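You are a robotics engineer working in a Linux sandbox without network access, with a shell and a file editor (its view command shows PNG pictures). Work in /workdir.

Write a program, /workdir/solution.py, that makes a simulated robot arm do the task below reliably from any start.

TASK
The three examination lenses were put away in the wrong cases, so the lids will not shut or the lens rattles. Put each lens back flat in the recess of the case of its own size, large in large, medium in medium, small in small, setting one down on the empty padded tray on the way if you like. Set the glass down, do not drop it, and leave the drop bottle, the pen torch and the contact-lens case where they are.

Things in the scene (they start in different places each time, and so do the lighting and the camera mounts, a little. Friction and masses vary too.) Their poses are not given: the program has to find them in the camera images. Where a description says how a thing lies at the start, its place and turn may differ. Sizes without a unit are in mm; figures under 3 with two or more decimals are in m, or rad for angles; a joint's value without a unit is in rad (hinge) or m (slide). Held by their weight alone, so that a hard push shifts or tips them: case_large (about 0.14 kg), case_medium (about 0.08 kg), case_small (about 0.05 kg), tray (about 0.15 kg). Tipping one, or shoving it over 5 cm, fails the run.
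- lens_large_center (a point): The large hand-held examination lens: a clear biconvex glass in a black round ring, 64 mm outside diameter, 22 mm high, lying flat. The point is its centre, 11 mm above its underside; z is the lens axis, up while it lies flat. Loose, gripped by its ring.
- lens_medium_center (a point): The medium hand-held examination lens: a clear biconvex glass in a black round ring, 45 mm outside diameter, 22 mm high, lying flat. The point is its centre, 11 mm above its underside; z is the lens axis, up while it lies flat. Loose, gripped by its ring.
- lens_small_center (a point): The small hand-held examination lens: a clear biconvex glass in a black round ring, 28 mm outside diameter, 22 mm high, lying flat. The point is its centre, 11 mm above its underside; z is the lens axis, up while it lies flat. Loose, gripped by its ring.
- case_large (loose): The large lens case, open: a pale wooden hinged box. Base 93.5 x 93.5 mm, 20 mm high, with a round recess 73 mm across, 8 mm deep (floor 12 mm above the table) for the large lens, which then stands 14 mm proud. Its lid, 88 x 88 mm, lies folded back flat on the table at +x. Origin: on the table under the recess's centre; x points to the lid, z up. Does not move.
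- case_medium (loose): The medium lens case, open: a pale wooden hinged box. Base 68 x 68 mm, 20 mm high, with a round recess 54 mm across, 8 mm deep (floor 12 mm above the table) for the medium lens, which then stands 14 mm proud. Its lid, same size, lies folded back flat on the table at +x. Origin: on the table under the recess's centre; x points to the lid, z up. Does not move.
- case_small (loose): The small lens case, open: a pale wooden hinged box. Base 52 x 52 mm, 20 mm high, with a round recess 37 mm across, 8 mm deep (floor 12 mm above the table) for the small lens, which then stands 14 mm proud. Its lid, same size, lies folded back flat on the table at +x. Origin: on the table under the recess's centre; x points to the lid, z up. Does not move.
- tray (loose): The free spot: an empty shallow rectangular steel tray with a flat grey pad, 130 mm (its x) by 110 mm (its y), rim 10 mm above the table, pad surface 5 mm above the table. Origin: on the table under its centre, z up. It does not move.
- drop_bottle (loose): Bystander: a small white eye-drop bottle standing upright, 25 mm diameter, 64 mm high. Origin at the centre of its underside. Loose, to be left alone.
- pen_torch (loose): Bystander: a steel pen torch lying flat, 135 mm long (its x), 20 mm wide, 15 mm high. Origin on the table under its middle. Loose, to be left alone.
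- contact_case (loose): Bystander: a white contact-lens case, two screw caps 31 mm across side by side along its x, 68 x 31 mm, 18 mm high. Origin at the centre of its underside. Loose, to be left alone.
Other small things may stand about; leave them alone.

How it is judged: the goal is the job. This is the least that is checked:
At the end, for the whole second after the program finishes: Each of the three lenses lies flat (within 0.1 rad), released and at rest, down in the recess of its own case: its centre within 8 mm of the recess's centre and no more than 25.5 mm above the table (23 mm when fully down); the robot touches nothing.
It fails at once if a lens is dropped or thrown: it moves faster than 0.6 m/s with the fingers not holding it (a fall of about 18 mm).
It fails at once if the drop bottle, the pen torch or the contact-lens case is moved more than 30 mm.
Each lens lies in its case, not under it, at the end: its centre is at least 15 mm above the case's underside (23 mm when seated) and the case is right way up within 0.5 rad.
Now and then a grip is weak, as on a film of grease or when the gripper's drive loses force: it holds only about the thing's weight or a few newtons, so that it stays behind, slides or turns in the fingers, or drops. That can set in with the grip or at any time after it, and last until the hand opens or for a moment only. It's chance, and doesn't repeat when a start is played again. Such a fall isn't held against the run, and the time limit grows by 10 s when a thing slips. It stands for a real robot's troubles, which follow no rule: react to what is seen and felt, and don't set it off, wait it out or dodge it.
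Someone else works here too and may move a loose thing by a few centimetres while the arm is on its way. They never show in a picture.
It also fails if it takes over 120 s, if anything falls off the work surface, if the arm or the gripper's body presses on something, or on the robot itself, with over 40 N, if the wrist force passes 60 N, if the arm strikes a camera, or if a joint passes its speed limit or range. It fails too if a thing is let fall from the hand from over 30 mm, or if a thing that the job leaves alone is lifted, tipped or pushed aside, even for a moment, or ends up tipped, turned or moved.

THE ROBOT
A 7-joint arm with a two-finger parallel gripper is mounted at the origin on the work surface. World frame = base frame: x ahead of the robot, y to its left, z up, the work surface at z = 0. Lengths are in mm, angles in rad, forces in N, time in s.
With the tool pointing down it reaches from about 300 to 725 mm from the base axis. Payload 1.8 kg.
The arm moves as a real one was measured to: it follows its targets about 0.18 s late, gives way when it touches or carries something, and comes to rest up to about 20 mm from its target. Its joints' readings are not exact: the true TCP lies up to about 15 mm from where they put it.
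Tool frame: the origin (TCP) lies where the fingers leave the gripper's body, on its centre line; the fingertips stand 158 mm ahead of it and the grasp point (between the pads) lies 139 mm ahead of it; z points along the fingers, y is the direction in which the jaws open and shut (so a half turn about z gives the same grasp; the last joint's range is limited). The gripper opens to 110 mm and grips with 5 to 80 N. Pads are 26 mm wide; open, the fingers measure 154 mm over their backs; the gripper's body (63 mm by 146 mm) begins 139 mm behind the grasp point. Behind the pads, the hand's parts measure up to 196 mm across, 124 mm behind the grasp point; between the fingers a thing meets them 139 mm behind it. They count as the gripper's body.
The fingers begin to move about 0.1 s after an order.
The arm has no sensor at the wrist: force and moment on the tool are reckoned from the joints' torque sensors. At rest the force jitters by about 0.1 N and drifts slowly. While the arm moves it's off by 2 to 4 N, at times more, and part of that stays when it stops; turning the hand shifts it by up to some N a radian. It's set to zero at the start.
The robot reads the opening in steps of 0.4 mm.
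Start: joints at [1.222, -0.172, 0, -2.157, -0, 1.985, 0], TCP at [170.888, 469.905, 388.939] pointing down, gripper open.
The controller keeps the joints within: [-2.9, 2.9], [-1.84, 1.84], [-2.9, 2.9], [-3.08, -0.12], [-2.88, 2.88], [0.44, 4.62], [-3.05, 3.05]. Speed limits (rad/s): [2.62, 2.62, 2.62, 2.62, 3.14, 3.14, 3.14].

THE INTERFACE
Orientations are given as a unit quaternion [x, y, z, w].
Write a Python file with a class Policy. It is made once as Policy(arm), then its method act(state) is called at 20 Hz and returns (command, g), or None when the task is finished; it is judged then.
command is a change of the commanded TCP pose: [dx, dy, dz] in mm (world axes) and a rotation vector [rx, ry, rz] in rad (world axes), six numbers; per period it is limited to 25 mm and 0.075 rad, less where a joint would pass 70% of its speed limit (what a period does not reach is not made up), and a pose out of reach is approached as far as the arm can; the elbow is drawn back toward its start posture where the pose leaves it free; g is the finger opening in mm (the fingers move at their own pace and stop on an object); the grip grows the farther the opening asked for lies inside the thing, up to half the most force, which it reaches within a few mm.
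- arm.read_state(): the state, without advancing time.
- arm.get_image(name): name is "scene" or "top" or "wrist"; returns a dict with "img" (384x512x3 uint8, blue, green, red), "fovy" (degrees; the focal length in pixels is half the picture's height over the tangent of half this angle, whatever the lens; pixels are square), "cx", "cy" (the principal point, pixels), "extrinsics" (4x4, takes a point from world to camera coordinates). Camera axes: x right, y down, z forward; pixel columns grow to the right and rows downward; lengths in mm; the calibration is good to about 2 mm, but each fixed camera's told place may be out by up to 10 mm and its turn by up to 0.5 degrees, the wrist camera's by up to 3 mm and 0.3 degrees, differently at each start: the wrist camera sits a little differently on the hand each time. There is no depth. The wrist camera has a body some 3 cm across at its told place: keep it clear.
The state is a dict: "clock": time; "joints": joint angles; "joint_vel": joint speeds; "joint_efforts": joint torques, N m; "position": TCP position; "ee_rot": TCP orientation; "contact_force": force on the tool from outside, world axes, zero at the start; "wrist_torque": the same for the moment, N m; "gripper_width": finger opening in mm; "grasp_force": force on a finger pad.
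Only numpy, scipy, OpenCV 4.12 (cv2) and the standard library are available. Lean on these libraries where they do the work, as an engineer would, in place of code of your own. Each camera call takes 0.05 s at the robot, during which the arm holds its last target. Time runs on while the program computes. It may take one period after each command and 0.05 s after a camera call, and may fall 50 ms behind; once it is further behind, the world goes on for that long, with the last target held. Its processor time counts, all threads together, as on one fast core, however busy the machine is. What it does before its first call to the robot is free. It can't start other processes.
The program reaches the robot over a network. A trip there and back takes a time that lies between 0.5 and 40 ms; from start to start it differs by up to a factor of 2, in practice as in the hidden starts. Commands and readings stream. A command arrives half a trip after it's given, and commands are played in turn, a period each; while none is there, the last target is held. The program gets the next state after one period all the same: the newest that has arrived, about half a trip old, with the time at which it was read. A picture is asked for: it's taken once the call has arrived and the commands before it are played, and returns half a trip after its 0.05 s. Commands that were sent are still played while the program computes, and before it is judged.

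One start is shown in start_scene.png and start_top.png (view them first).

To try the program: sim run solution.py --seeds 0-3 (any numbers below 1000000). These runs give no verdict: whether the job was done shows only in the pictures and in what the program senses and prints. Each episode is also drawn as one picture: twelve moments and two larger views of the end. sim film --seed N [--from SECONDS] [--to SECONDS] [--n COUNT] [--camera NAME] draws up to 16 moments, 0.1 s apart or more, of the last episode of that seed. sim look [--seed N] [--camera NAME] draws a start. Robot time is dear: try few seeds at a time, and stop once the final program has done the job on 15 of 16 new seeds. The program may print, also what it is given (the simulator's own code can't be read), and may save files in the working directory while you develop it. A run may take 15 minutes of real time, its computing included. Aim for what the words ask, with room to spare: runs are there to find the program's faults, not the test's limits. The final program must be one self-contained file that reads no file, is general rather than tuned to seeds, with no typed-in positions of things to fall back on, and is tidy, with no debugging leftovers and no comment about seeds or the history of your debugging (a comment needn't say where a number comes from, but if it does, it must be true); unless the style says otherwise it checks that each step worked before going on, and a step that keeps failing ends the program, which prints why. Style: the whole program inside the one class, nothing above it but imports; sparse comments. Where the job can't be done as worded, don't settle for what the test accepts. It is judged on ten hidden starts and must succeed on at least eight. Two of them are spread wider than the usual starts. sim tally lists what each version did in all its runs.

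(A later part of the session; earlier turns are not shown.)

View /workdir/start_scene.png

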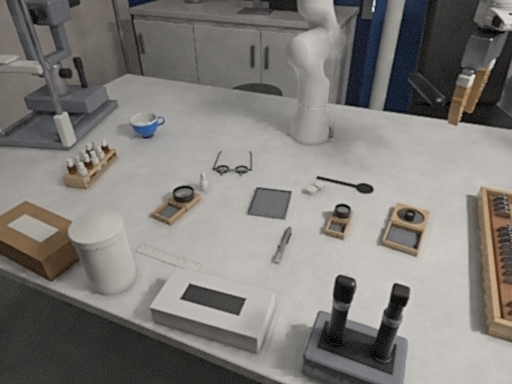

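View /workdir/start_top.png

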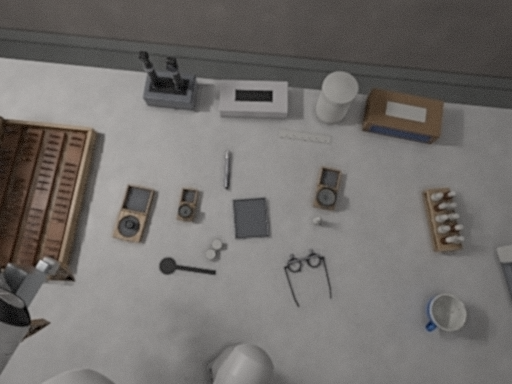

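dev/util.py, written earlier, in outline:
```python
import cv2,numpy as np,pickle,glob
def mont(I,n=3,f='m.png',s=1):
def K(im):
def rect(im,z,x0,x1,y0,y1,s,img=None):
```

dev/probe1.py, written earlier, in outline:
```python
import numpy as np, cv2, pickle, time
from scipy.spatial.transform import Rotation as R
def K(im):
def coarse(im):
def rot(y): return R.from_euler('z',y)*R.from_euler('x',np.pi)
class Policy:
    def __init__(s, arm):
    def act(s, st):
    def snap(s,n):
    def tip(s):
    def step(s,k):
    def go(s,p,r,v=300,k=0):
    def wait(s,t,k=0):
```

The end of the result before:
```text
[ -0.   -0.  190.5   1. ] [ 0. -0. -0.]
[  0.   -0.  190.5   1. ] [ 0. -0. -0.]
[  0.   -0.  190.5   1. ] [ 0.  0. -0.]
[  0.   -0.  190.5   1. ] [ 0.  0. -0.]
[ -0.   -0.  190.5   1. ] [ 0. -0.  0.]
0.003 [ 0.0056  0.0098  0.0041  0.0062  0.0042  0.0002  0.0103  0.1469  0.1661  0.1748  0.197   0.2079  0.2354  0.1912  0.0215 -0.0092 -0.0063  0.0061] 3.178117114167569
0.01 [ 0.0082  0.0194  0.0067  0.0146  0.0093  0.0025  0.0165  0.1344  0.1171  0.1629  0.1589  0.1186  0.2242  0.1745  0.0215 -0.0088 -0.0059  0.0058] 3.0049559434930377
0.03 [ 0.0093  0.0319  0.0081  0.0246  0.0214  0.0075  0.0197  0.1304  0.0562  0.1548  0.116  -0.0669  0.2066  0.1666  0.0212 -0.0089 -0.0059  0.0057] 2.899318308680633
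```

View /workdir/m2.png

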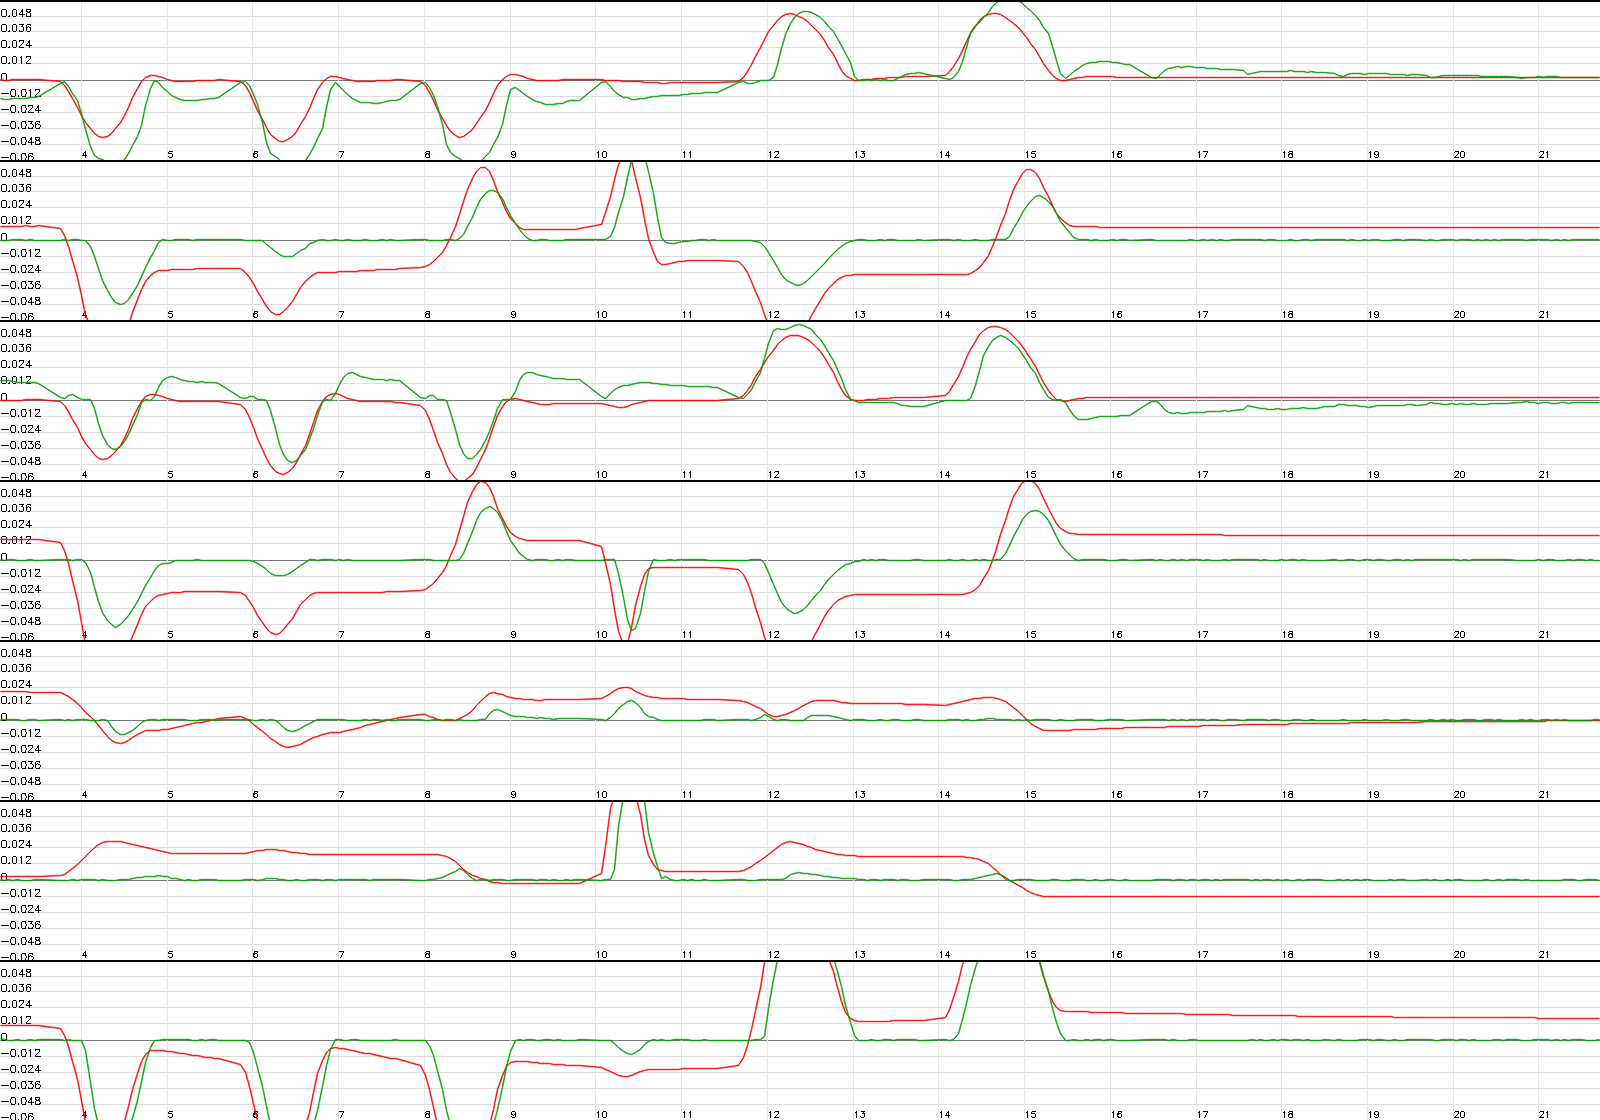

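```bash
cd /workdir; cat > dev/geo.py <<'E'
import sys;sys.path.insert(0,'dev')
from util import *
from scipy.spatial.transform import Rotation as R
from scipy.optimize import least_squares
np.set_printoptions(suppress=True,precision=2,linewidth=170)
def toolT(st):
    T=np.eye(4);T[:3,:3]=R.from_quat(st['ee_rot']).as_matrix();T[:3,3]=st['position'];return T
def proj(P,X):
    h=X@P[:,:3].T+P[:,3];return h[...,:2]/h[...,2:]
def seg(a,b,n):
    a,b=np.array(a,float),np.array(b,float);return np.c_[np.linspace(a,b,n),np.tile((b-a)/np.linalg.norm(b-a),(n,1))]
def arc(r,z,a):
    return np.c_[r*np.cos(a),r*np.sin(a),a*0+z,-np.sin(a),np.cos(a),a*0]
def measure(P,ch,M,reach,thr):
    uv=proj(P,M[:,:3]);t=proj(P,M[:,:3]+.1*M[:,3:])-uv;t/=np.linalg.norm(t,axis=1)[:,None];n=np.c_[-t[:,1],t[:,0]]
    s=np.arange(-reach-1,reach+1.01,.5);xy=(uv[:,None]+n[:,None]*s[:,None]).astype('f4')
    pr=cv2.remap(ch,xy,None,cv2.INTER_CUBIC,borderMode=cv2.BORDER_REPLICATE);g=pr[:,:-2]-pr[:,2:]
    k=g[:,1:-1].argmax(1)+1;i=np.arange(len(k));a,b,c=g[i,k-1],g[i,k],g[i,k+1]
    off=s[k+1]+.25*(a-c)/np.minimum(a-2*b+c,-1e-6)
    ok=(b>thr)&(b>=a)&(b>=c)&(uv>4).all(1)&(uv<[508,380]).all(1)
    return uv+n*off[:,None],n,ok
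def fit(P,ch,model,p0,sig,reaches,thr):
    p=np.array(p0,float)
    for reach in reaches:
        e,n,ok=measure(P,ch,model(p),reach,thr)
        f=lambda q:np.r_[((proj(P,model(q)[:,:3])-e)*n).sum(1)[ok],(q-p0)/sig]
        p=least_squares(f,p,loss='cauchy',f_scale=reach/6,x_scale=sig).x
    r=((proj(P,model(p)[:,:3])-e)*n).sum(1)
    return p,e,r,ok
def wood(im):
    i=im['img'].astype('f4');return cv2.GaussianBlur(i[...,2]-i[...,0],(0,0),.7)
def dark(im): return -cv2.GaussianBlur(np.log(im['img'].astype('f4')[...,0]+10),(0,0),.6)*60
def fingers(w):
    h=w/2
    return np.vstack([seg([-10,-h,158],[10,-h,158],10),seg([-13,-h,100],[-13,-h,153],20),seg([10,h,158],[-10,h,158],10),seg([-13,h,153],[-13,h,100],20)])
def draw(im,e,ok,P=None,M=None,s=3):
    b=cv2.resize(im['img'],None,fx=s,fy=s,interpolation=cv2.INTER_CUBIC)
    if M is not None:
        for p in proj(P,M[:,:3]): cv2.circle(b,tuple(((p+.5)*s-.5).round().astype(int)),1,(0,255,0),-1)
    for p in e[ok]: cv2.circle(b,tuple(((p+.5)*s-.5).round().astype(int)),1,(0,0,255),-1)
    return b
if __name__=='__main__':
  for f in sorted(glob.glob('data/probe*')):
    log,imgs=pickle.load(open(f,'rb'));print(f)
    for im in [i for i in imgs if i['name']=='wrist']:
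        P=K(im)@(im['extrinsics']@toolT(im['st']))[:3];w=im['st']['gripper_width']
        if w<60: continue
        o=[]
        for ch in (wood(im),dark(im)):
            F=fingers(w)*[1,1,1,-1,-1,-1]
            p,e,r,ok=fit(P,ch,lambda p:F+np.r_[p,0,0,0],np.zeros(3),np.ones(3)*10,(7,4,2),2)
            o+=[p,ok.sum(),r[ok].std().round(2)]
        print(round(w),*o)
E
python3 dev/geo.py
```

```text
data/probe0_1799214804.pkl
110 [0. 0. 0.] 0 nan [ 3.82  1.51 -9.33] 11 0.5
110 [0. 0. 0.] 0 nan [ 1.25 -0.63 -4.86] 17 0.46
110 [ 0.    5.57 -0.28] 1 0.0 [-1.83  0.5  -6.74] 29 0.18
110 [ 0.    3.52 -0.3 ] 3 1.03 [-1.69  0.4   1.68] 24 0.38
110 [0. 0. 0.] 0 nan [ 6.44  1.58 -9.76] 8 1.42
110 [0. 0. 0.] 0 nan [ 2.79 -1.35 -3.32] 7 0.65
110 [-1.02  1.51 -0.  ] 4 0.41 [-2.95  1.   -1.54] 13 0.12
110 [ 0.    0.34 -0.05] 6 0.93 [-0.27 -0.15 -3.91] 26 0.77
80 [-8.7   6.3  -0.74] 4 0.95 [-2.61  0.41 -2.83] 11 0.42
60 [0. 0. 0.] 0 nan [-2.63  0.52  0.  ] 6 0.09
data/probe1_1799215044.pkl
110 [0. 0. 0.] 0 nan [-0.    2.4  -0.28] 3 0.49
110 [ 5.39  3.12 -0.67] 14 1.12 [  3.58   1.68 -11.41] 17 0.94
110 [ 2.16  3.58 -2.37] 9 1.23 [  4.47   1.89 -12.17] 33 0.66
84 [  4.63   1.77 -15.2 ] 15 0.68 [-1.02 -1.88 -1.05] 48 0.52
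110 [ 0.    6.29 -0.26] 5 1.12 [ 2.46 -2.55 -4.68] 14 0.42
110 [-0.    5.27 -0.28] 4 1.17 [-3.1  -0.97  8.23] 27 0.82
84 [-0.    2.46 -0.18] 5 1.4 [-1.21 -2.07  1.1 ] 30 0.53
110 [ 0.   -3.95  0.24] 5 0.36 [ -0.     1.28 -16.08] 4 1.15
110 [ 0.    5.17 -0.29] 3 1.13 [-0.   -0.24  0.04] 2 0.65
84 [0. 0. 0.] 0 nan [-11.49  -1.74  -0.31] 3 0.45
66 [7.32 3.2  0.39] 16 0.79 [13.68 -0.48  5.28] 29 0.55
data/probe1_1799215048.pkl
110 [0. 0. 0.] 0 nan [ 3.52  1.15 -9.01] 9 1.03
110 [ 0.    5.12 -0.28] 3 0.68 [-1.99  0.19 -0.  ] 15 0.16
110 [-0.    3.37 -0.3 ] 3 1.1 [ 8.46 -3.79 -1.62] 20 0.52
84 [-3.86 -2.5  -0.63] 12 0.14 [11.35 -3.02 -5.73] 22 0.62
110 [ 1.89  3.16 -1.36] 26 0.6 [-2.2   0.11  1.94] 28 0.47
110 [ 1.99  3.31 -0.68] 16 1.08 [-1.57  0.16  0.87] 22 0.25
84 [-0.  0.  0.] 0 nan [-7.22 -2.84 -5.89] 31 0.65
110 [-0.    5.37 -0.28] 3 0.65 [-1.31 -2.56 -3.85] 8 0.9
110 [-0.91  4.81 -0.7 ] 3 0.31 [-0.   -0.69 -4.17] 17 0.49
84 [ 14.45  -0.55 -11.49] 14 0.77 [-0.2  -2.45 -5.4 ] 22 1.09
66 [  0.49   0.35 -16.93] 10 0.58 [ 2.24 -0.37 -9.51] 40 0.83
numpy/_core/_methods.py:222: RuntimeWarning: Degrees of freedom <= 0 for slice
  ret = _var(a, axis=axis, dtype=dtype, out=out, ddof=ddof,
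numpy/_core/_methods.py:180: RuntimeWarning: invalid value encountered in divide
  arrmean = um.true_divide(arrmean, div, out=arrmean,
numpy/_core/_methods.py:214: RuntimeWarning: invalid value encountered in scalar divide
  ret = ret.dtype.type(ret / rcount)
```

```bash
cd /workdir; sed -i 's/F=fingers(w)\*\[1,1,1,-1,-1,-1\]/F=fingers(w)/' dev/geo.py; python3 dev/geo.py
```

```text
data/probe0_1799214804.pkl
110 [-0.23  0.7  -2.48] 58 0.54 [ 0.1   0.52 -1.85] 60 0.21
110 [-0.61  0.49 -1.73] 60 0.34 [-0.19  1.14 -3.56] 60 0.61
110 [-0.64  0.44 -1.75] 60 0.3 [ 0.54  0.77 -2.6 ] 60 0.39
110 [-0.55  0.39 -0.89] 56 0.48 [0.29 0.94 1.18] 58 0.67
110 [-0.34  0.52 -1.96] 60 0.39 [ 0.01  0.92 -2.7 ] 60 0.41
110 [-0.47  0.59 -1.41] 60 0.39 [ 0.25  0.9  -2.68] 60 0.44
110 [-0.36  0.61 -1.48] 53 0.3 [ 0.43  0.87 -0.35] 59 0.64
110 [-0.54  0.54 -2.1 ] 53 0.47 [ 0.34  0.89 -3.02] 51 0.31
80 [-0.85  0.4  -1.01] 60 0.58 [ 0.35  0.84 -2.67] 55 0.51
60 [-1.48  0.34 -1.17] 58 0.57 [  5.45   3.53 -14.7 ] 56 0.54
data/probe1_1799215044.pkl
110 [ 0.32 -1.73 -2.25] 34 0.39 [ 0.63 -2.12 -1.46] 60 0.2
110 [-0.12 -1.99 -1.34] 48 0.3 [ 0.37 -2.48 -3.09] 55 0.35
110 [ 0.04 -2.15 -0.55] 58 0.32 [ 0.8  -2.65 -3.61] 56 0.25
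84 [-0.23 -2.11 -2.93] 35 0.8 [-0.2  -2.96  1.46] 43 0.76
110 [ 0.41 -1.96 -1.62] 60 0.34 [ 0.31 -2.29 -0.75] 54 0.61
110 [ 0.81 -2.17 -0.35] 60 0.37 [ 0.74 -2.38 -0.17] 42 0.81
84 [ 0.04 -2.13 -1.03] 60 0.55 [7.22 2.04 2.84] 38 0.81
110 [ 0.68 -2.   -1.49] 60 0.49 [ 0.57 -1.91 -1.43] 60 0.18
110 [ 2.18 -2.93 -2.64] 50 0.38 [ 1.97 -2.8  -2.94] 60 0.28
84 [ 0.2  -2.03 -1.45] 55 0.64 [ 0.4  -1.92 -1.62] 60 0.51
66 [  5.05   0.92 -13.66] 51 0.43 [  4.62   0.29 -10.62] 56 0.7
data/probe1_1799215048.pkl
110 [ 0.32  0.75 -1.43] 34 0.51 [-0.03  0.35  0.2 ] 60 0.34
110 [-0.76  0.33  0.01] 60 0.48 [ 0.05  0.6  -0.31] 60 0.37
110 [-0.83  0.41  0.34] 60 0.4 [0.08 0.52 0.33] 56 0.45
84 [-0.82  0.36 -0.4 ] 60 0.4 [ 0.52  0.58 -0.17] 55 0.49
110 [-0.79  0.24 -1.24] 49 0.33 [0.52 0.37 6.04] 58 0.72
110 [0.24 0.36 0.29] 49 0.68 [  1.     0.4  -12.67] 55 0.73
84 [-0.33  0.32 -0.94] 58 0.44 [ 0.75  0.52 -0.38] 58 0.34
110 [-0.49  0.43  0.3 ] 60 0.4 [ 0.29  0.63 -0.24] 59 0.44
110 [ 0.89 -0.24 -1.09] 60 0.48 [ 1.88 -0.05 -1.15] 60 0.8
84 [-0.7   0.23  1.5 ] 40 0.65 [ 0.23  0.62 -0.27] 56 0.48
66 [-2.35  0.21 -4.85] 30 0.64 [ 1.98  1.44 -3.56] 53 0.68
```

```bash
cd /workdir; sed -i "s/^def dark(im):.*/def dark(im): return -cv2.GaussianBlur(im['img'].astype('f4')[...,0],(0,0),.6)/" dev/geo.py; python3 dev/geo.py | cut -d']' -f2- | paste - - - ; cat > dev/geo2.py <<'E'
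from geo import *
from probe1 import coarse,BASE,REC
def place(M,p):
    c,s=np.cos(p[3]),np.sin(p[3]);Rz=np.array([[c,-s,0],[s,c,0],[0,0,1]]);return np.c_[M[:,:3]@Rz.T+p[:3],M[:,3:]@Rz.T]
def case(b,r,eye):
    h=b/2;L=[];x0=h+2;x1=x0+b
    z=lambda v:0 if v else 20
    L=[seg([-h,h-3,z(eye[0]<-h)],[-h,3-h,z(eye[0]<-h)],16),seg([3-h,-h,z(eye[1]<-h)],[h-3,-h,z(eye[1]<-h)],16),seg([h-3,h,z(eye[1]>h)],[3-h,h,z(eye[1]>h)],16),
       seg([x0+3,-h,z(eye[1]<-h)],[x1-3,-h,z(eye[1]<-h)],16),seg([x1-3,h,z(eye[1]>h)],[x0+3,h,z(eye[1]>h)],16),seg([x1,3-h,z(eye[0]>x1)],[x1,h-3,z(eye[0]>x1)],16)]
    a=np.arctan2(eye[1],eye[0])+np.linspace(-1.5,1.5,16)
    L+=[arc(r/2,20,a)*[1,1,1,-1,-1,-1],arc(r/2,12,a+np.pi)*[1,1,1,-1,-1,-1]]
    return np.vstack(L)
if __name__=='__main__':
  O=[]
  for f,cal in zip(sorted(glob.glob('data/probe1*')),[(.5,-2,-1.5),(-.2,.4,0)]):
    log,imgs=pickle.load(open(f,'rb'));print(f)
    C=coarse(imgs[0])
    for l in log:
        if l['tag']=='touch' and l['f'][2]>3: print('touch',l['tip']);break
    for im in [i for i in imgs if i['name']=='wrist'][1:]:
        j=int(im['tag'][-1]) if im['tag']!='touch' else 0
        E=im['extrinsics'].copy();E[:3,3]+=E[:3,:3]@toolT(im['st'])[:3,:3]@cal
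        P=K(im)@E[:3];cam=np.linalg.inv(E)[:3,3]
        c=coarse(im)[j];p=np.array([c[1],c[2],0,c[3]])
        if np.hypot(c[1]-C[j][1],c[2]-C[j][2])>60: print('miss');continue
        eye=R.from_euler('z',-p[3]).apply(cam-p[:3]);M=case(BASE[j],REC[j],eye)
        p,e,r,ok=fit(P,wood(im),lambda p:place(M,p),p,np.array([20,20,20,.3]),(9,5,3,2),3)
        print(im['tag'],p,eye.round(),np.array([np.median(a[k]) if k.sum()>3 else np.nan for a,k in zip(r.reshape(8,16),ok.reshape(8,16))]))
        if im['tag'][:4]=='down':O.append(draw(im,e,ok,P,place(M,p))[:1000,450:1050])
  mont(O,3)
E
cd /workdir; python3 dev/geo2.py
```

View /workdir/m.png

```text
data/probe0_1799214804.pkl	 58 0.54 [-0.21  0.54 -1.67] 60 0.27	 60 0.34 [-0.35  1.16 -3.43] 60 0.57
 60 0.3 [ 0.4   0.79 -2.46] 60 0.41	 56 0.48 [-0.1   1.1   2.65] 55 0.39	 60 0.39 [-0.45  1.08 -3.04] 60 0.5
 60 0.39 [-0.14  1.03 -2.89] 60 0.46	 53 0.3 [0.2  0.95 0.59] 60 0.76	 53 0.47 [-0.2   1.08 -3.46] 54 0.38
 60 0.58 [-0.01  0.92 -2.72] 55 0.51	 58 0.57 [  5.1    3.49 -14.24] 57 0.55	data/probe1_1799215044.pkl
 34 0.39 [ 0.49 -2.15 -1.22] 60 0.21	 48 0.3 [ 0.29 -2.49 -2.64] 59 0.47	 58 0.32 [ 0.71 -2.66 -3.21] 59 0.23
 35 0.8 [ 2.38 -1.27  7.61] 36 0.82	 60 0.34 [-0.05 -2.17 -0.86] 57 0.68	 60 0.37 [ 0.34 -2.24 -0.43] 45 0.96
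 60 0.55 [ 7.15  2.08 -1.77] 51 0.78	 60 0.49 [ 0.3  -1.9  -1.19] 60 0.22	 50 0.38 [ 1.61 -2.79 -2.79] 60 0.27
 55 0.64 [ 0.03 -1.88 -1.46] 60 0.52	 51 0.43 [  4.35   0.35 -10.71] 56 0.66	data/probe1_1799215048.pkl
 34 0.51 [-0.2   0.33  0.42] 60 0.33	 60 0.48 [-0.09  0.6  -0.16] 60 0.37	 60 0.4 [-0.04  0.56  0.36] 58 0.51
 60 0.4 [ 0.39  0.6  -0.04] 57 0.62	 49 0.33 [0.46 0.38 6.04] 59 0.71	 49 0.68 [ 0.9   0.4  -1.69] 58 0.38
 58 0.44 [0.67 0.52 0.01] 60 0.35	 60 0.4 [ 0.12  0.67 -0.09] 59 0.41	 60 0.48 [ 1.66  0.01 -1.27] 59 0.74
 40 0.65 [0.13 0.63 0.02] 57 0.48	 30 0.64 [ 1.69  1.43 -3.48] 52 0.62	
data/probe1_1799215044.pkl
touch [510.75 304.21  37.63]
settle2 [639.52 186.05   4.39   0.01] [ 60. -20. 330.] [-0.03  0.01 -0.01   nan   nan   nan   nan -0.04]
down2 [638.68 187.14   2.91   0.01] [ 65. -18. 279.] [-0.06  0.02 -0.02   nan   nan   nan   nan -0.47]
nudge2 [639.   187.08   3.32   0.02] [ 64. -22. 282.] [-0.02 -0.    0.01   nan   nan   nan   nan -0.74]
settle1 [575.95 -68.6    4.49  -0.05] [ 69.   1. 330.] [  nan -0.18  0.04 -0.01 -0.01 -0.     nan  0.02]
down1 [575.74 -67.39   4.07  -0.05] [ 72.  -4. 282.] [  nan -0.01  0.04  0.23  0.06 -0.03  1.73  0.28]
nudge1 [575.65 -67.53   3.89  -0.05] [ 70.  -7. 283.] [  nan  0.01  0.04  0.2   0.13 -0.08   nan  0.26]
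settle0 [525.24 286.1    4.51   0.22] [ 69.  -0. 328.] [ 0.    0.21  0.15 -0.01 -0.01 -0.21 -0.84  0.08]
down0 [523.82 286.83   3.45   0.22] [ 68.  -1. 285.] [ 0.23  0.06  0.01 -0.22 -0.1    nan -0.52  0.17]
nudge0 [523.8  286.77   3.2    0.22] [ 74.  -4. 279.] [ 0.22  0.01 -0.   -0.16 -0.18   nan -0.52 -0.01]
touch [523.16 287.09   3.06   0.22] [ 73.  -6. 256.] [ 0.47  0.08  0.   -0.1  -0.07   nan -0.26  0.06]
data/probe1_1799215048.pkl
touch [473.33  38.42  22.08]
settle2 [ 588.8  -365.37    6.56   -0.18] [ 91.   0. 330.] [-0.48 -0.07 -0.16  0.2   0.16 -0.11  0.52   nan]
down2 [ 640.86 -373.35    3.55   -0.18] [ 46.  -3. 280.] [  nan -0.01 -0.     nan   nan   nan   nan  0.01]
nudge2 [ 641.07 -373.53    4.13   -0.18] [ 46.  -4. 283.] [  nan -0.02  0.     nan   nan   nan   nan  0.14]
settle1 [ 540.39 -126.18    4.65   -0.23] [ 89.  -2. 332.] [-0.49 -0.05  0.31 -0.02 -0.04 -0.03  0.58 -0.91]
miss
miss
settle0 [467.11  31.09   4.33  -0.21] [ 84. -11. 334.] [ 0.03 -0.01  0.2   0.14  0.01 -0.11 -0.8   0.6 ]
down0 [466.68  32.53   3.61  -0.21] [ 85.  -9. 286.] [ 0.07  0.05  0.25  0.2  -0.03 -0.1  -1.11  0.72]
nudge0 [466.78  32.4    3.53  -0.21] [ 93. -10. 281.] [-0.02 -0.14  0.24  0.17  0.03 -0.1  -0.97  0.52]
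touch [467.91  33.94   3.21  -0.22] [ 89. -13. 244.] [ 0.21 -0.09  0.05  0.21  0.06 -0.12 -1.09  0.4 ]
```

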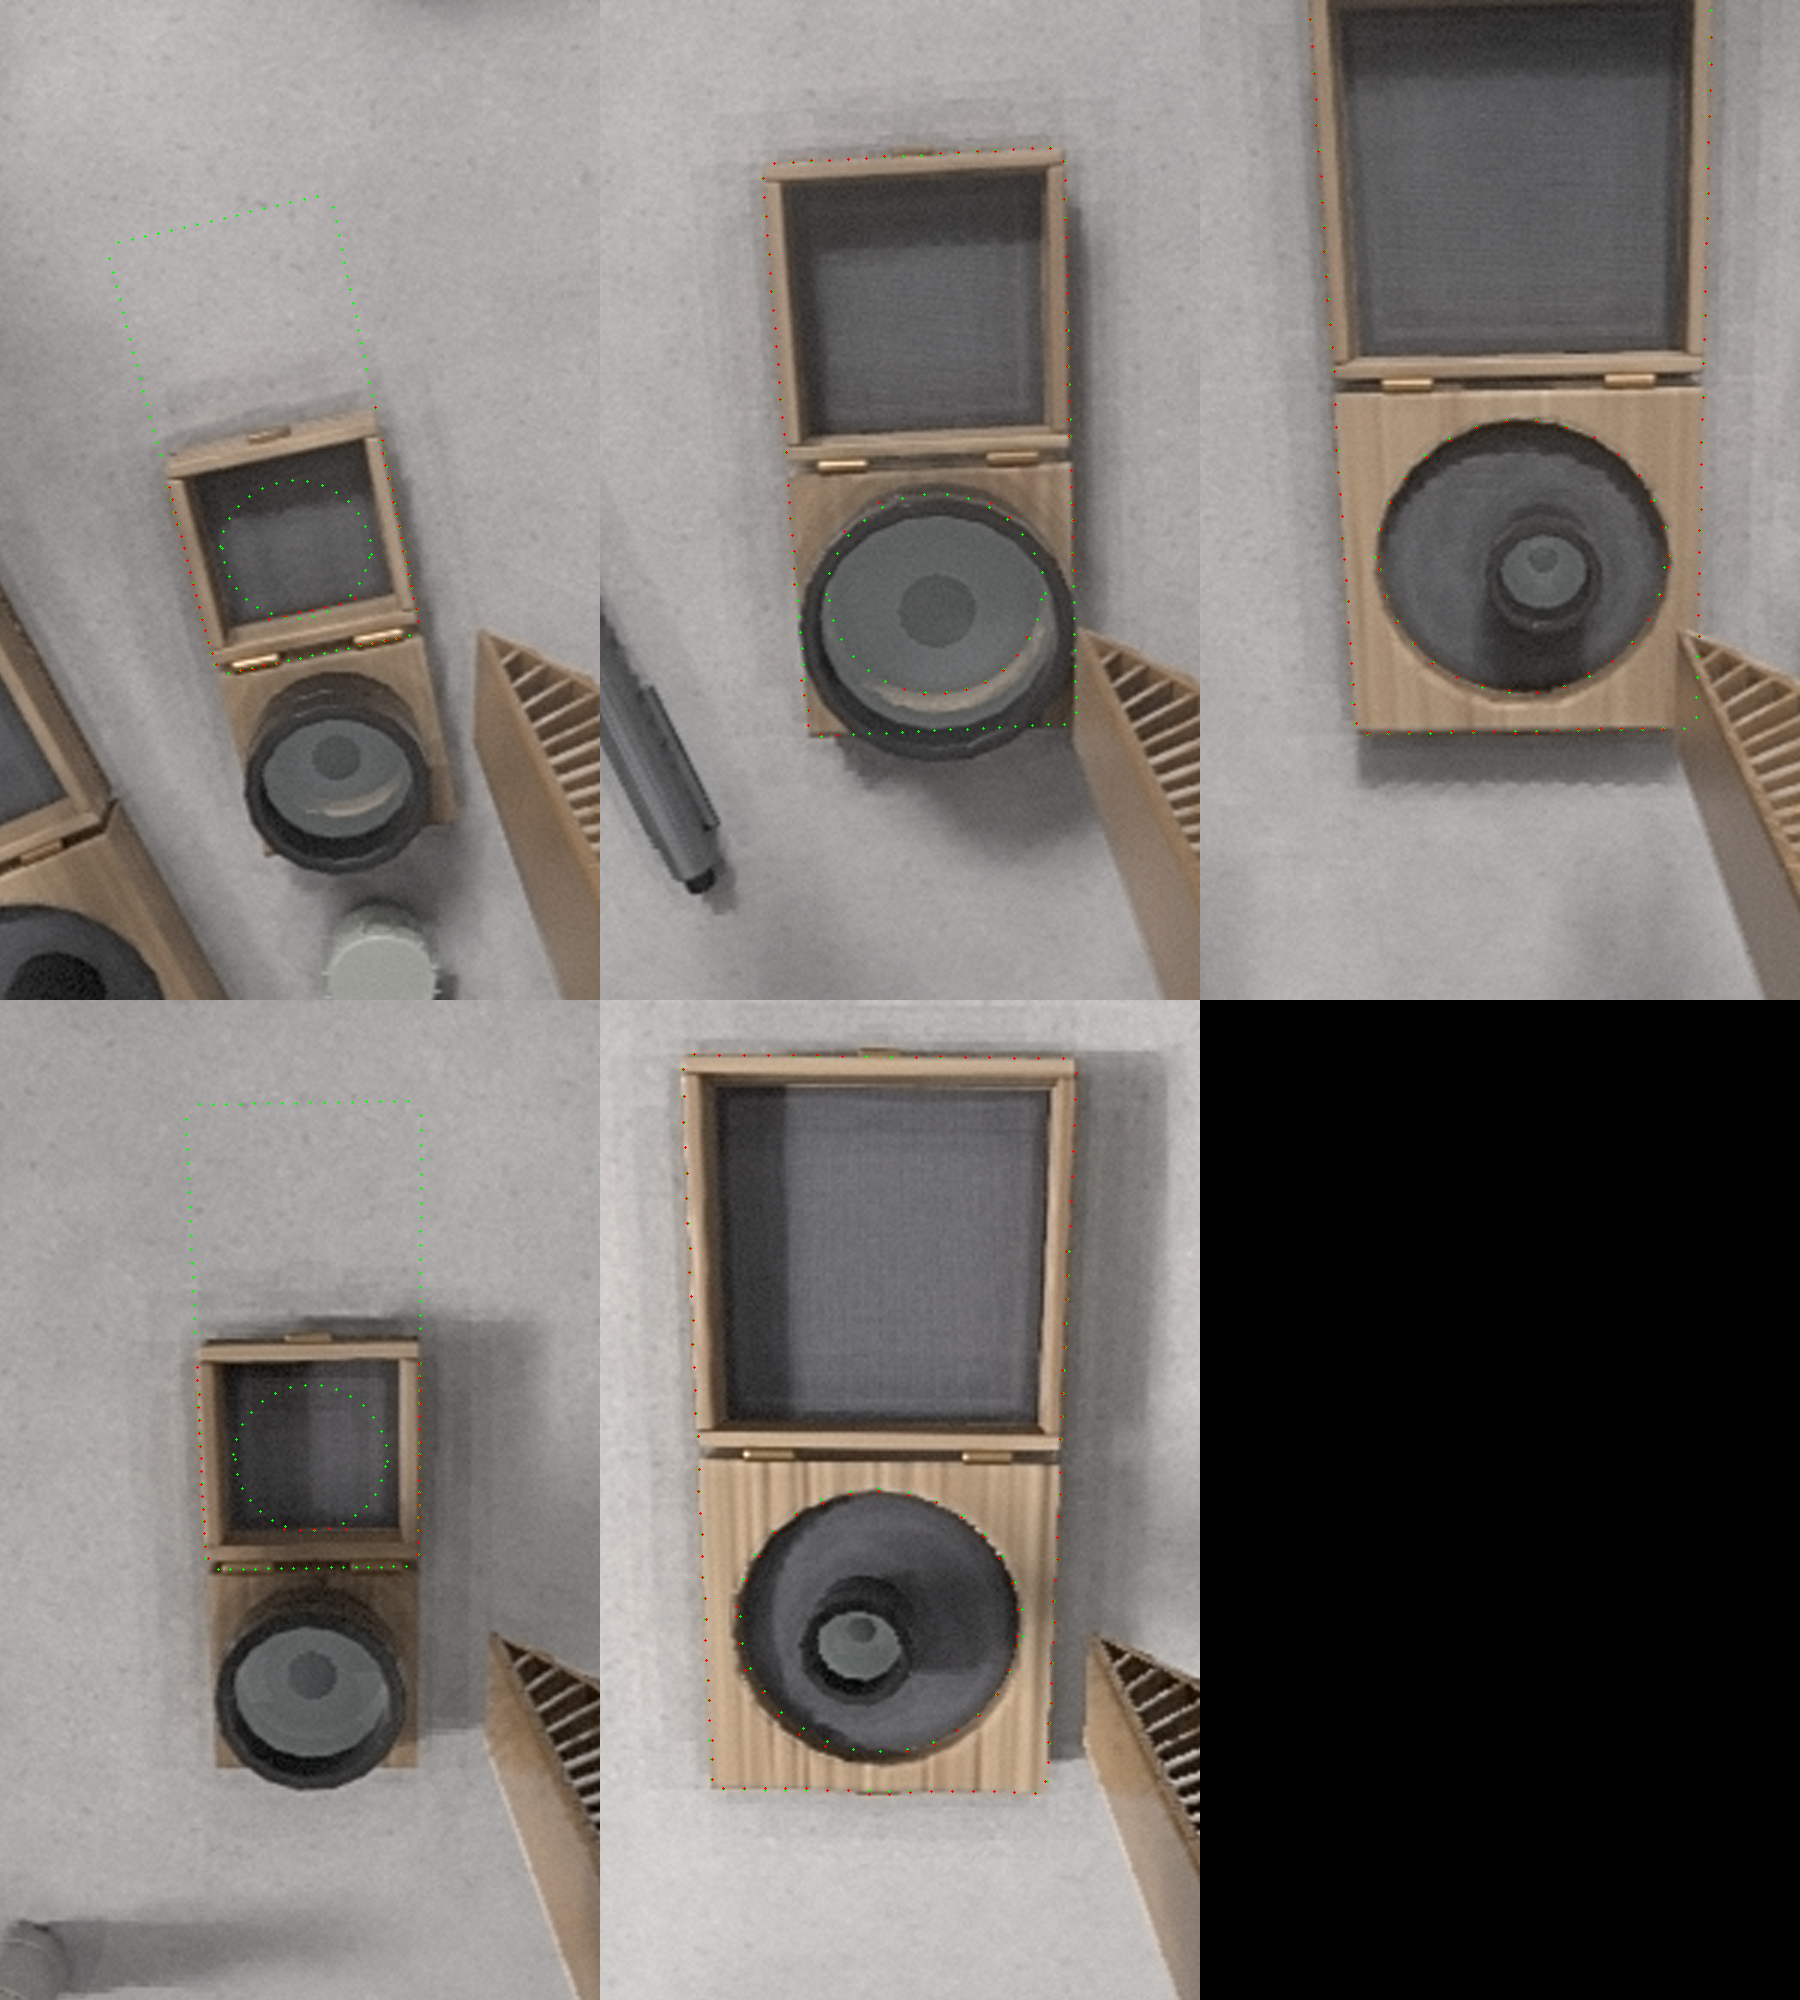

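```bash
cd /workdir; for s in $(seq 4 23); do sim look --seed $s --camera top >/dev/null; done; ls pics; python3 -c "
import sys;sys.path.insert(0,'dev')
from util import *
F=sorted(glob.glob('pics/look_*'),key=lambda s:int(s[10:-4]))[6:]
mont([cv2.imread(f)[110:270,100:430] for f in F],3,s=1.7)"
```

View /workdir/m.png

```text
film_1_0.png
film_3_1.png
film_3_2.png
look_1.png
look_10.png
look_11.png
look_12.png
look_13.png
look_14.png
look_15.png
look_16.png
look_17.png
look_18.png
look_19.png
look_2.png
look_20.png
look_21.png
look_22.png
look_23.png
look_24.png
look_25.png
look_26.png
look_3.png
look_4.png
look_5.png
look_6.png
look_7.png
look_8.png
look_9.png
```

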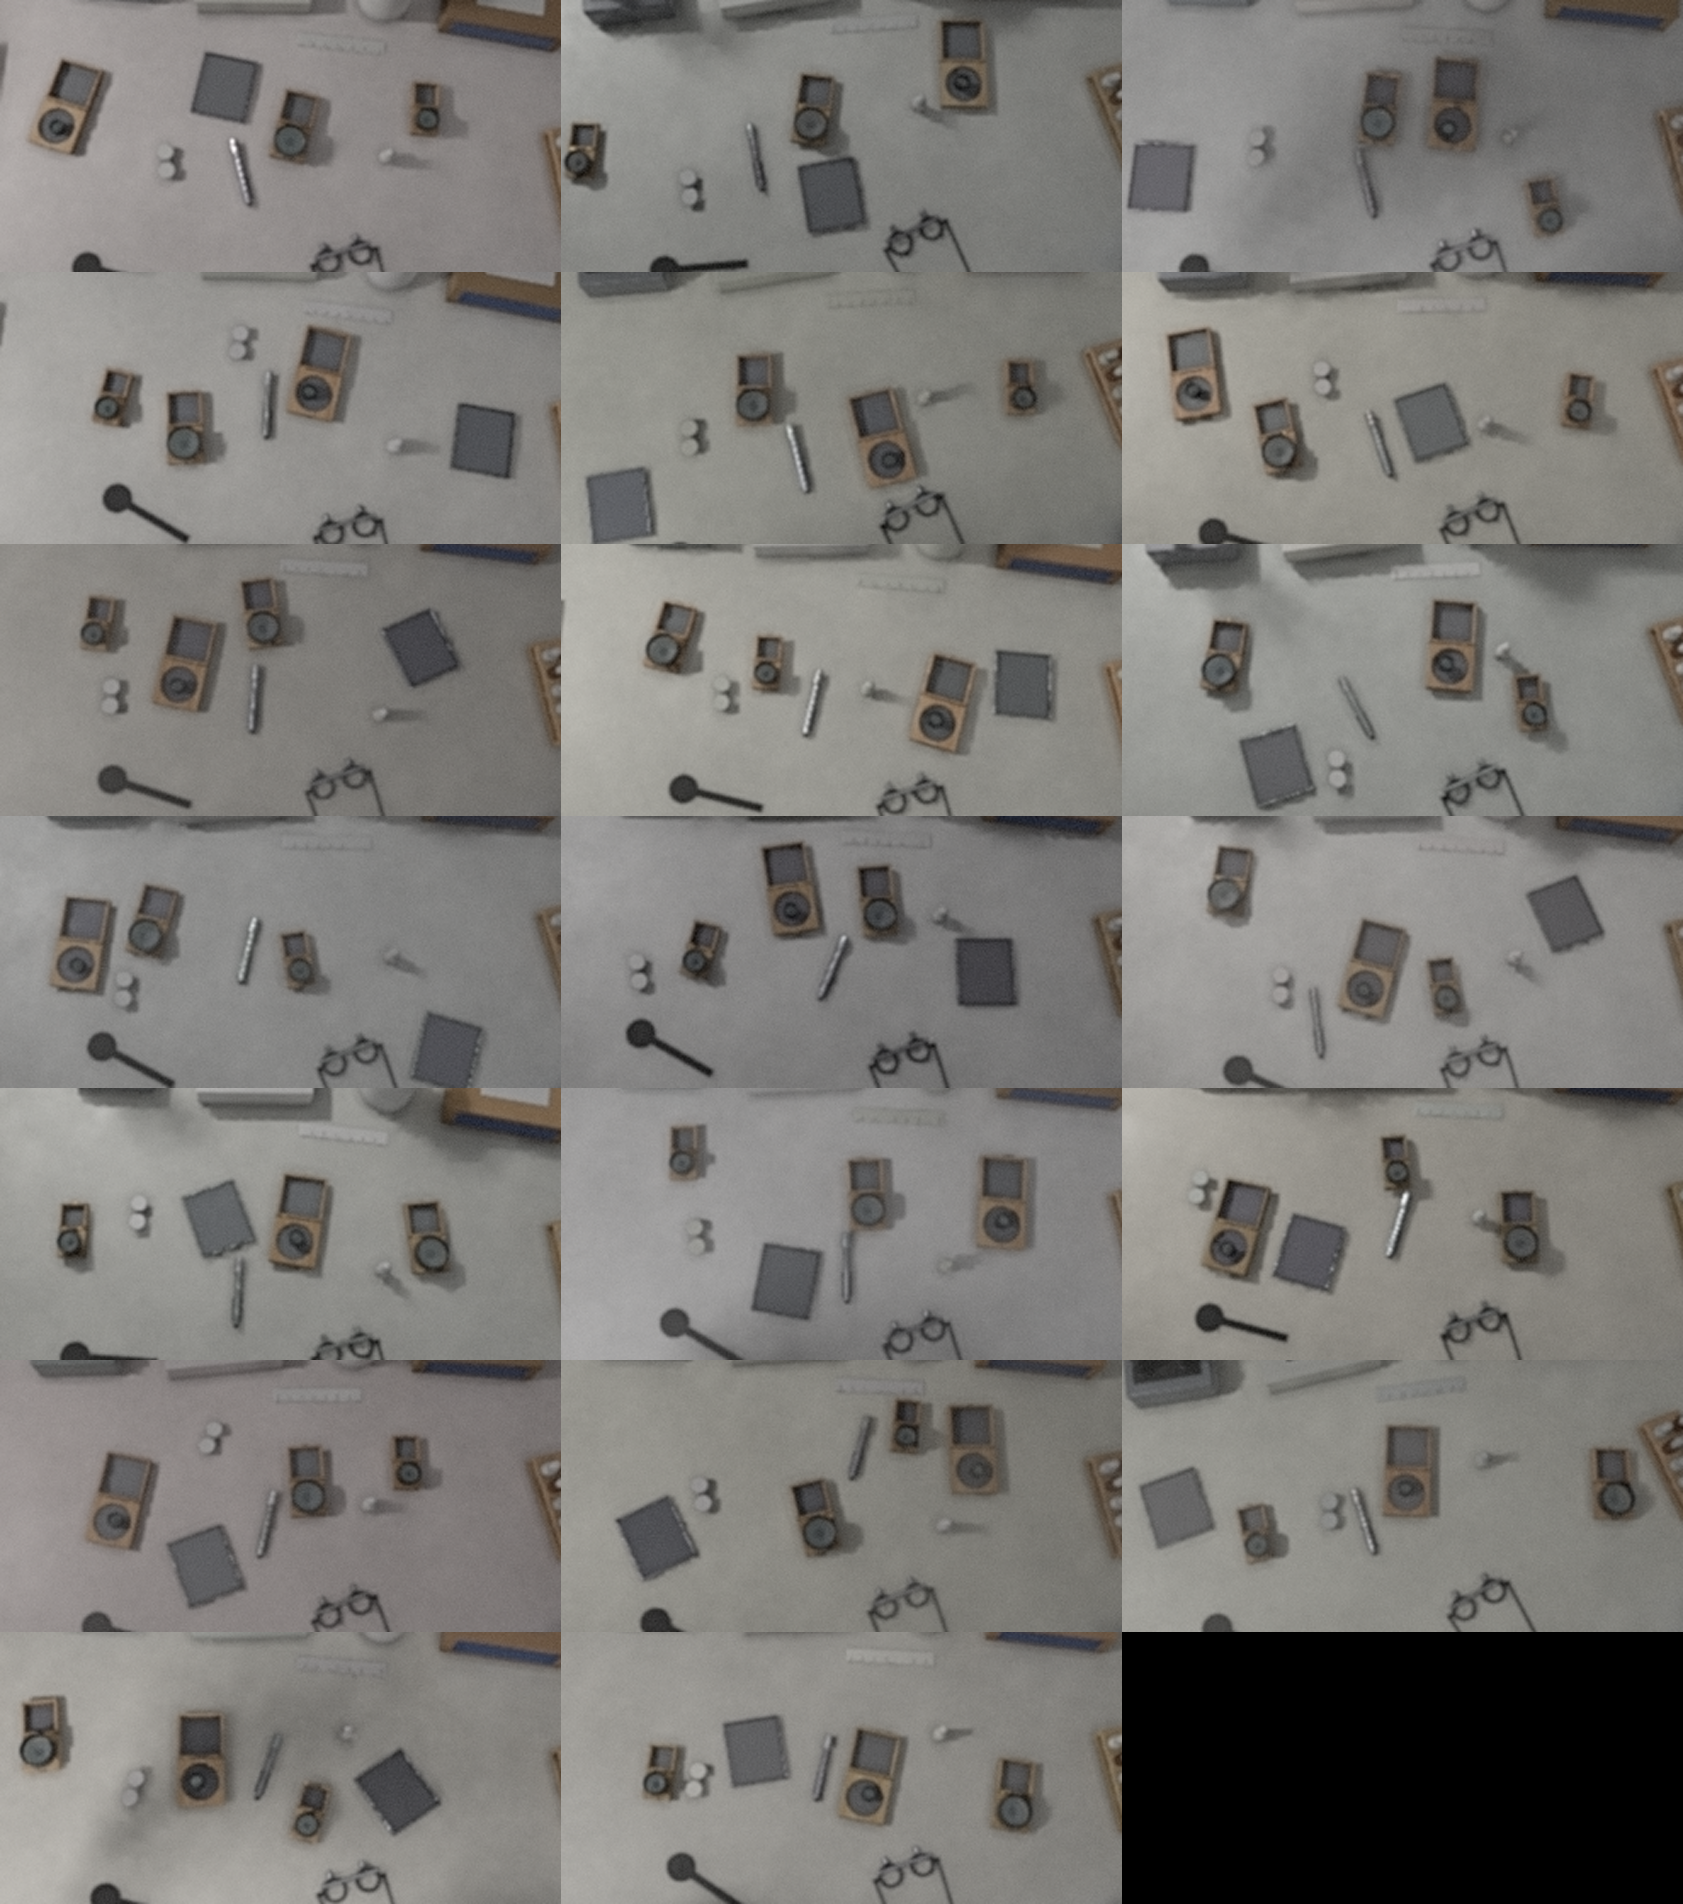

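```bash
cd /workdir; cat > dev/geo3.py <<'E'
from geo import *
def lens(p,Rr,cam):
    x,y,z,ri,zg,ro=p
    a=np.arctan2(cam[1]-y,cam[0]-x)+np.linspace(-1.4,1.4,16);f=[1,1,1,-1,-1,-1]
    return np.vstack([arc(Rr+ro,22,a+np.pi)*f,arc(Rr+ro,0,a)*f,arc(Rr-ri,22,a),arc(Rr-ri,zg,a+np.pi)])+[x,y,z,0,0,0]
O=[]
for f,cal,ini in zip(sorted(glob.glob('data/probe1*')),[(.5,-2,-1.5),(-.2,.4,0)],[{2:(585,186,24),1:(576,-68,24),0:(520,277,15.3)},{2:(588,-365,24),1:(540,-126,24),0:(462,38,15.5)}]):
    log,imgs=pickle.load(open(f,'rb'))
    for im in [i for i in imgs if i['name']=='wrist'][1:-1]:
        j=int(im['tag'][-1]);Rr=[14,32,22.5][j]
        E=im['extrinsics'].copy();E[:3,3]+=E[:3,:3]@toolT(im['st'])[:3,:3]@cal
        P=K(im)@E[:3];cam=np.linalg.inv(E)[:3,3]
        ch=cv2.GaussianBlur(im['img'].astype('f4')[...,1],(0,0),.5)
        best=None
        for dx in (-4,0,4):
          for dy in (-4,0,4):
            p0=np.r_[np.array(ini[j])+[dx,dy,0],3.5,12,0]
            p,e,r,ok=fit(P,ch,lambda p:lens(p,Rr,cam),p0,np.array([20,20,.01,2,5,1]),(5,3,2),4)
            s=(ok&(abs(r)<.7)).sum()
            if best is None or s>best[0]: best=s,p,e,r,ok
        s,p,e,r,ok=best
        print(im['tag'],p,s,np.array([np.median(a[k]) if k.sum()>3 else np.nan for a,k in zip(r.reshape(4,16),ok.reshape(4,16))]))
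        if im['tag'][:4]=='down':
            c=(proj(P,p[:3]+[0,0,11])*4).astype(int);O.append(draw(im,e,ok,P,lens(p,Rr,cam),4)[c[1]-240:c[1]+240,c[0]-240:c[0]+240])
mont(O,3)
log,imgs=pickle.load(open(glob.glob('data/probe0*')[0],'rb'))
im=[i for i in imgs if i['name']=='wrist'][-1];P=K(im)@(im['extrinsics']@toolT(im['st']))[:3]
H=P@np.array([[0,0,13],[.25,0,-60],[0,-.25,168],[0,0,1]])
r=cv2.warpPerspective(im['img'],H,(480,640),flags=1|16);r[::40,::2]=255;r[::2,::40]=255;cv2.imwrite('m2.png',r)
E
python3 dev/geo3.py
```

View /workdir/m.png

View /workdir/m2.png

```text
settle2 [586.77 186.44  24.     4.52  11.3   -0.47] 58 [ 0.01 -0.03  0.03  0.  ]
down2 [586.52 187.41  24.     4.48  11.31  -0.63] 60 [-0.04 -0.04  0.04  0.03]
nudge2 [586.57 187.39  24.     4.51  11.3   -0.71] 60 [ 0.02 -0.05  0.05 -0.03]
settle1 [574.27 -68.64  24.     4.64  11.21  -0.62] 54 [ 0.07 -0.06 -0.01  0.01]
down1 [574.37 -67.39  24.     4.78  12.01  -0.68] 53 [0.02 0.09 0.08 0.  ]
nudge1 [574.23 -67.6   24.     4.69  11.62  -0.7 ] 51 [ 0.03 -0.03 -0.03  0.04]
settle0 [522.39 279.84  15.3    2.71  -6.91  -0.29] 30 [-0.11  0.03 -1.72  0.02]
down0 [525.2  281.9   15.3    3.44  10.2   -0.02] 51 [ 0.05 -0.08 -0.02 -0.03]
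nudge0 [525.29 281.84  15.3    3.52  11.02  -0.26] 48 [ 0.12 -0.15  0.   -0.04]
settle2 [ 589.   -364.37   24.      4.21   11.37   -0.42] 54 [ 0.04 -0.1  -0.06 -0.01]
down2 [ 589.59 -363.03   24.      4.27   11.55   -0.48] 60 [ 0.04 -0.19 -0.04  0.  ]
nudge2 [ 589.66 -363.13   24.      4.26   11.68   -0.51] 60 [ 0.   -0.04 -0.01 -0.02]
settle1 [ 539.37 -126.38   24.      4.6    11.95   -0.71] 55 [-0.01  0.02  0.   -0.01]
down1 [ 539.44 -124.94   24.      4.58   11.83   -0.69] 56 [-0.04  0.01 -0.02 -0.  ]
nudge1 [ 539.42 -125.05   24.      4.62   11.81   -0.81] 58 [-0.01 -0.05  0.02 -0.04]
settle0 [466.78  35.97  15.5    3.49  12.26  -0.47] 53 [-0.07 -0.    0.03 -0.06]
down0 [466.52  37.42  15.5    3.5   11.87  -0.51] 57 [-0.03 -0.03 -0.01  0.  ]
nudge0 [466.76  37.27  15.5    3.57  12.55  -0.49] 60 [-0.03 -0.1   0.02 -0.01]
```

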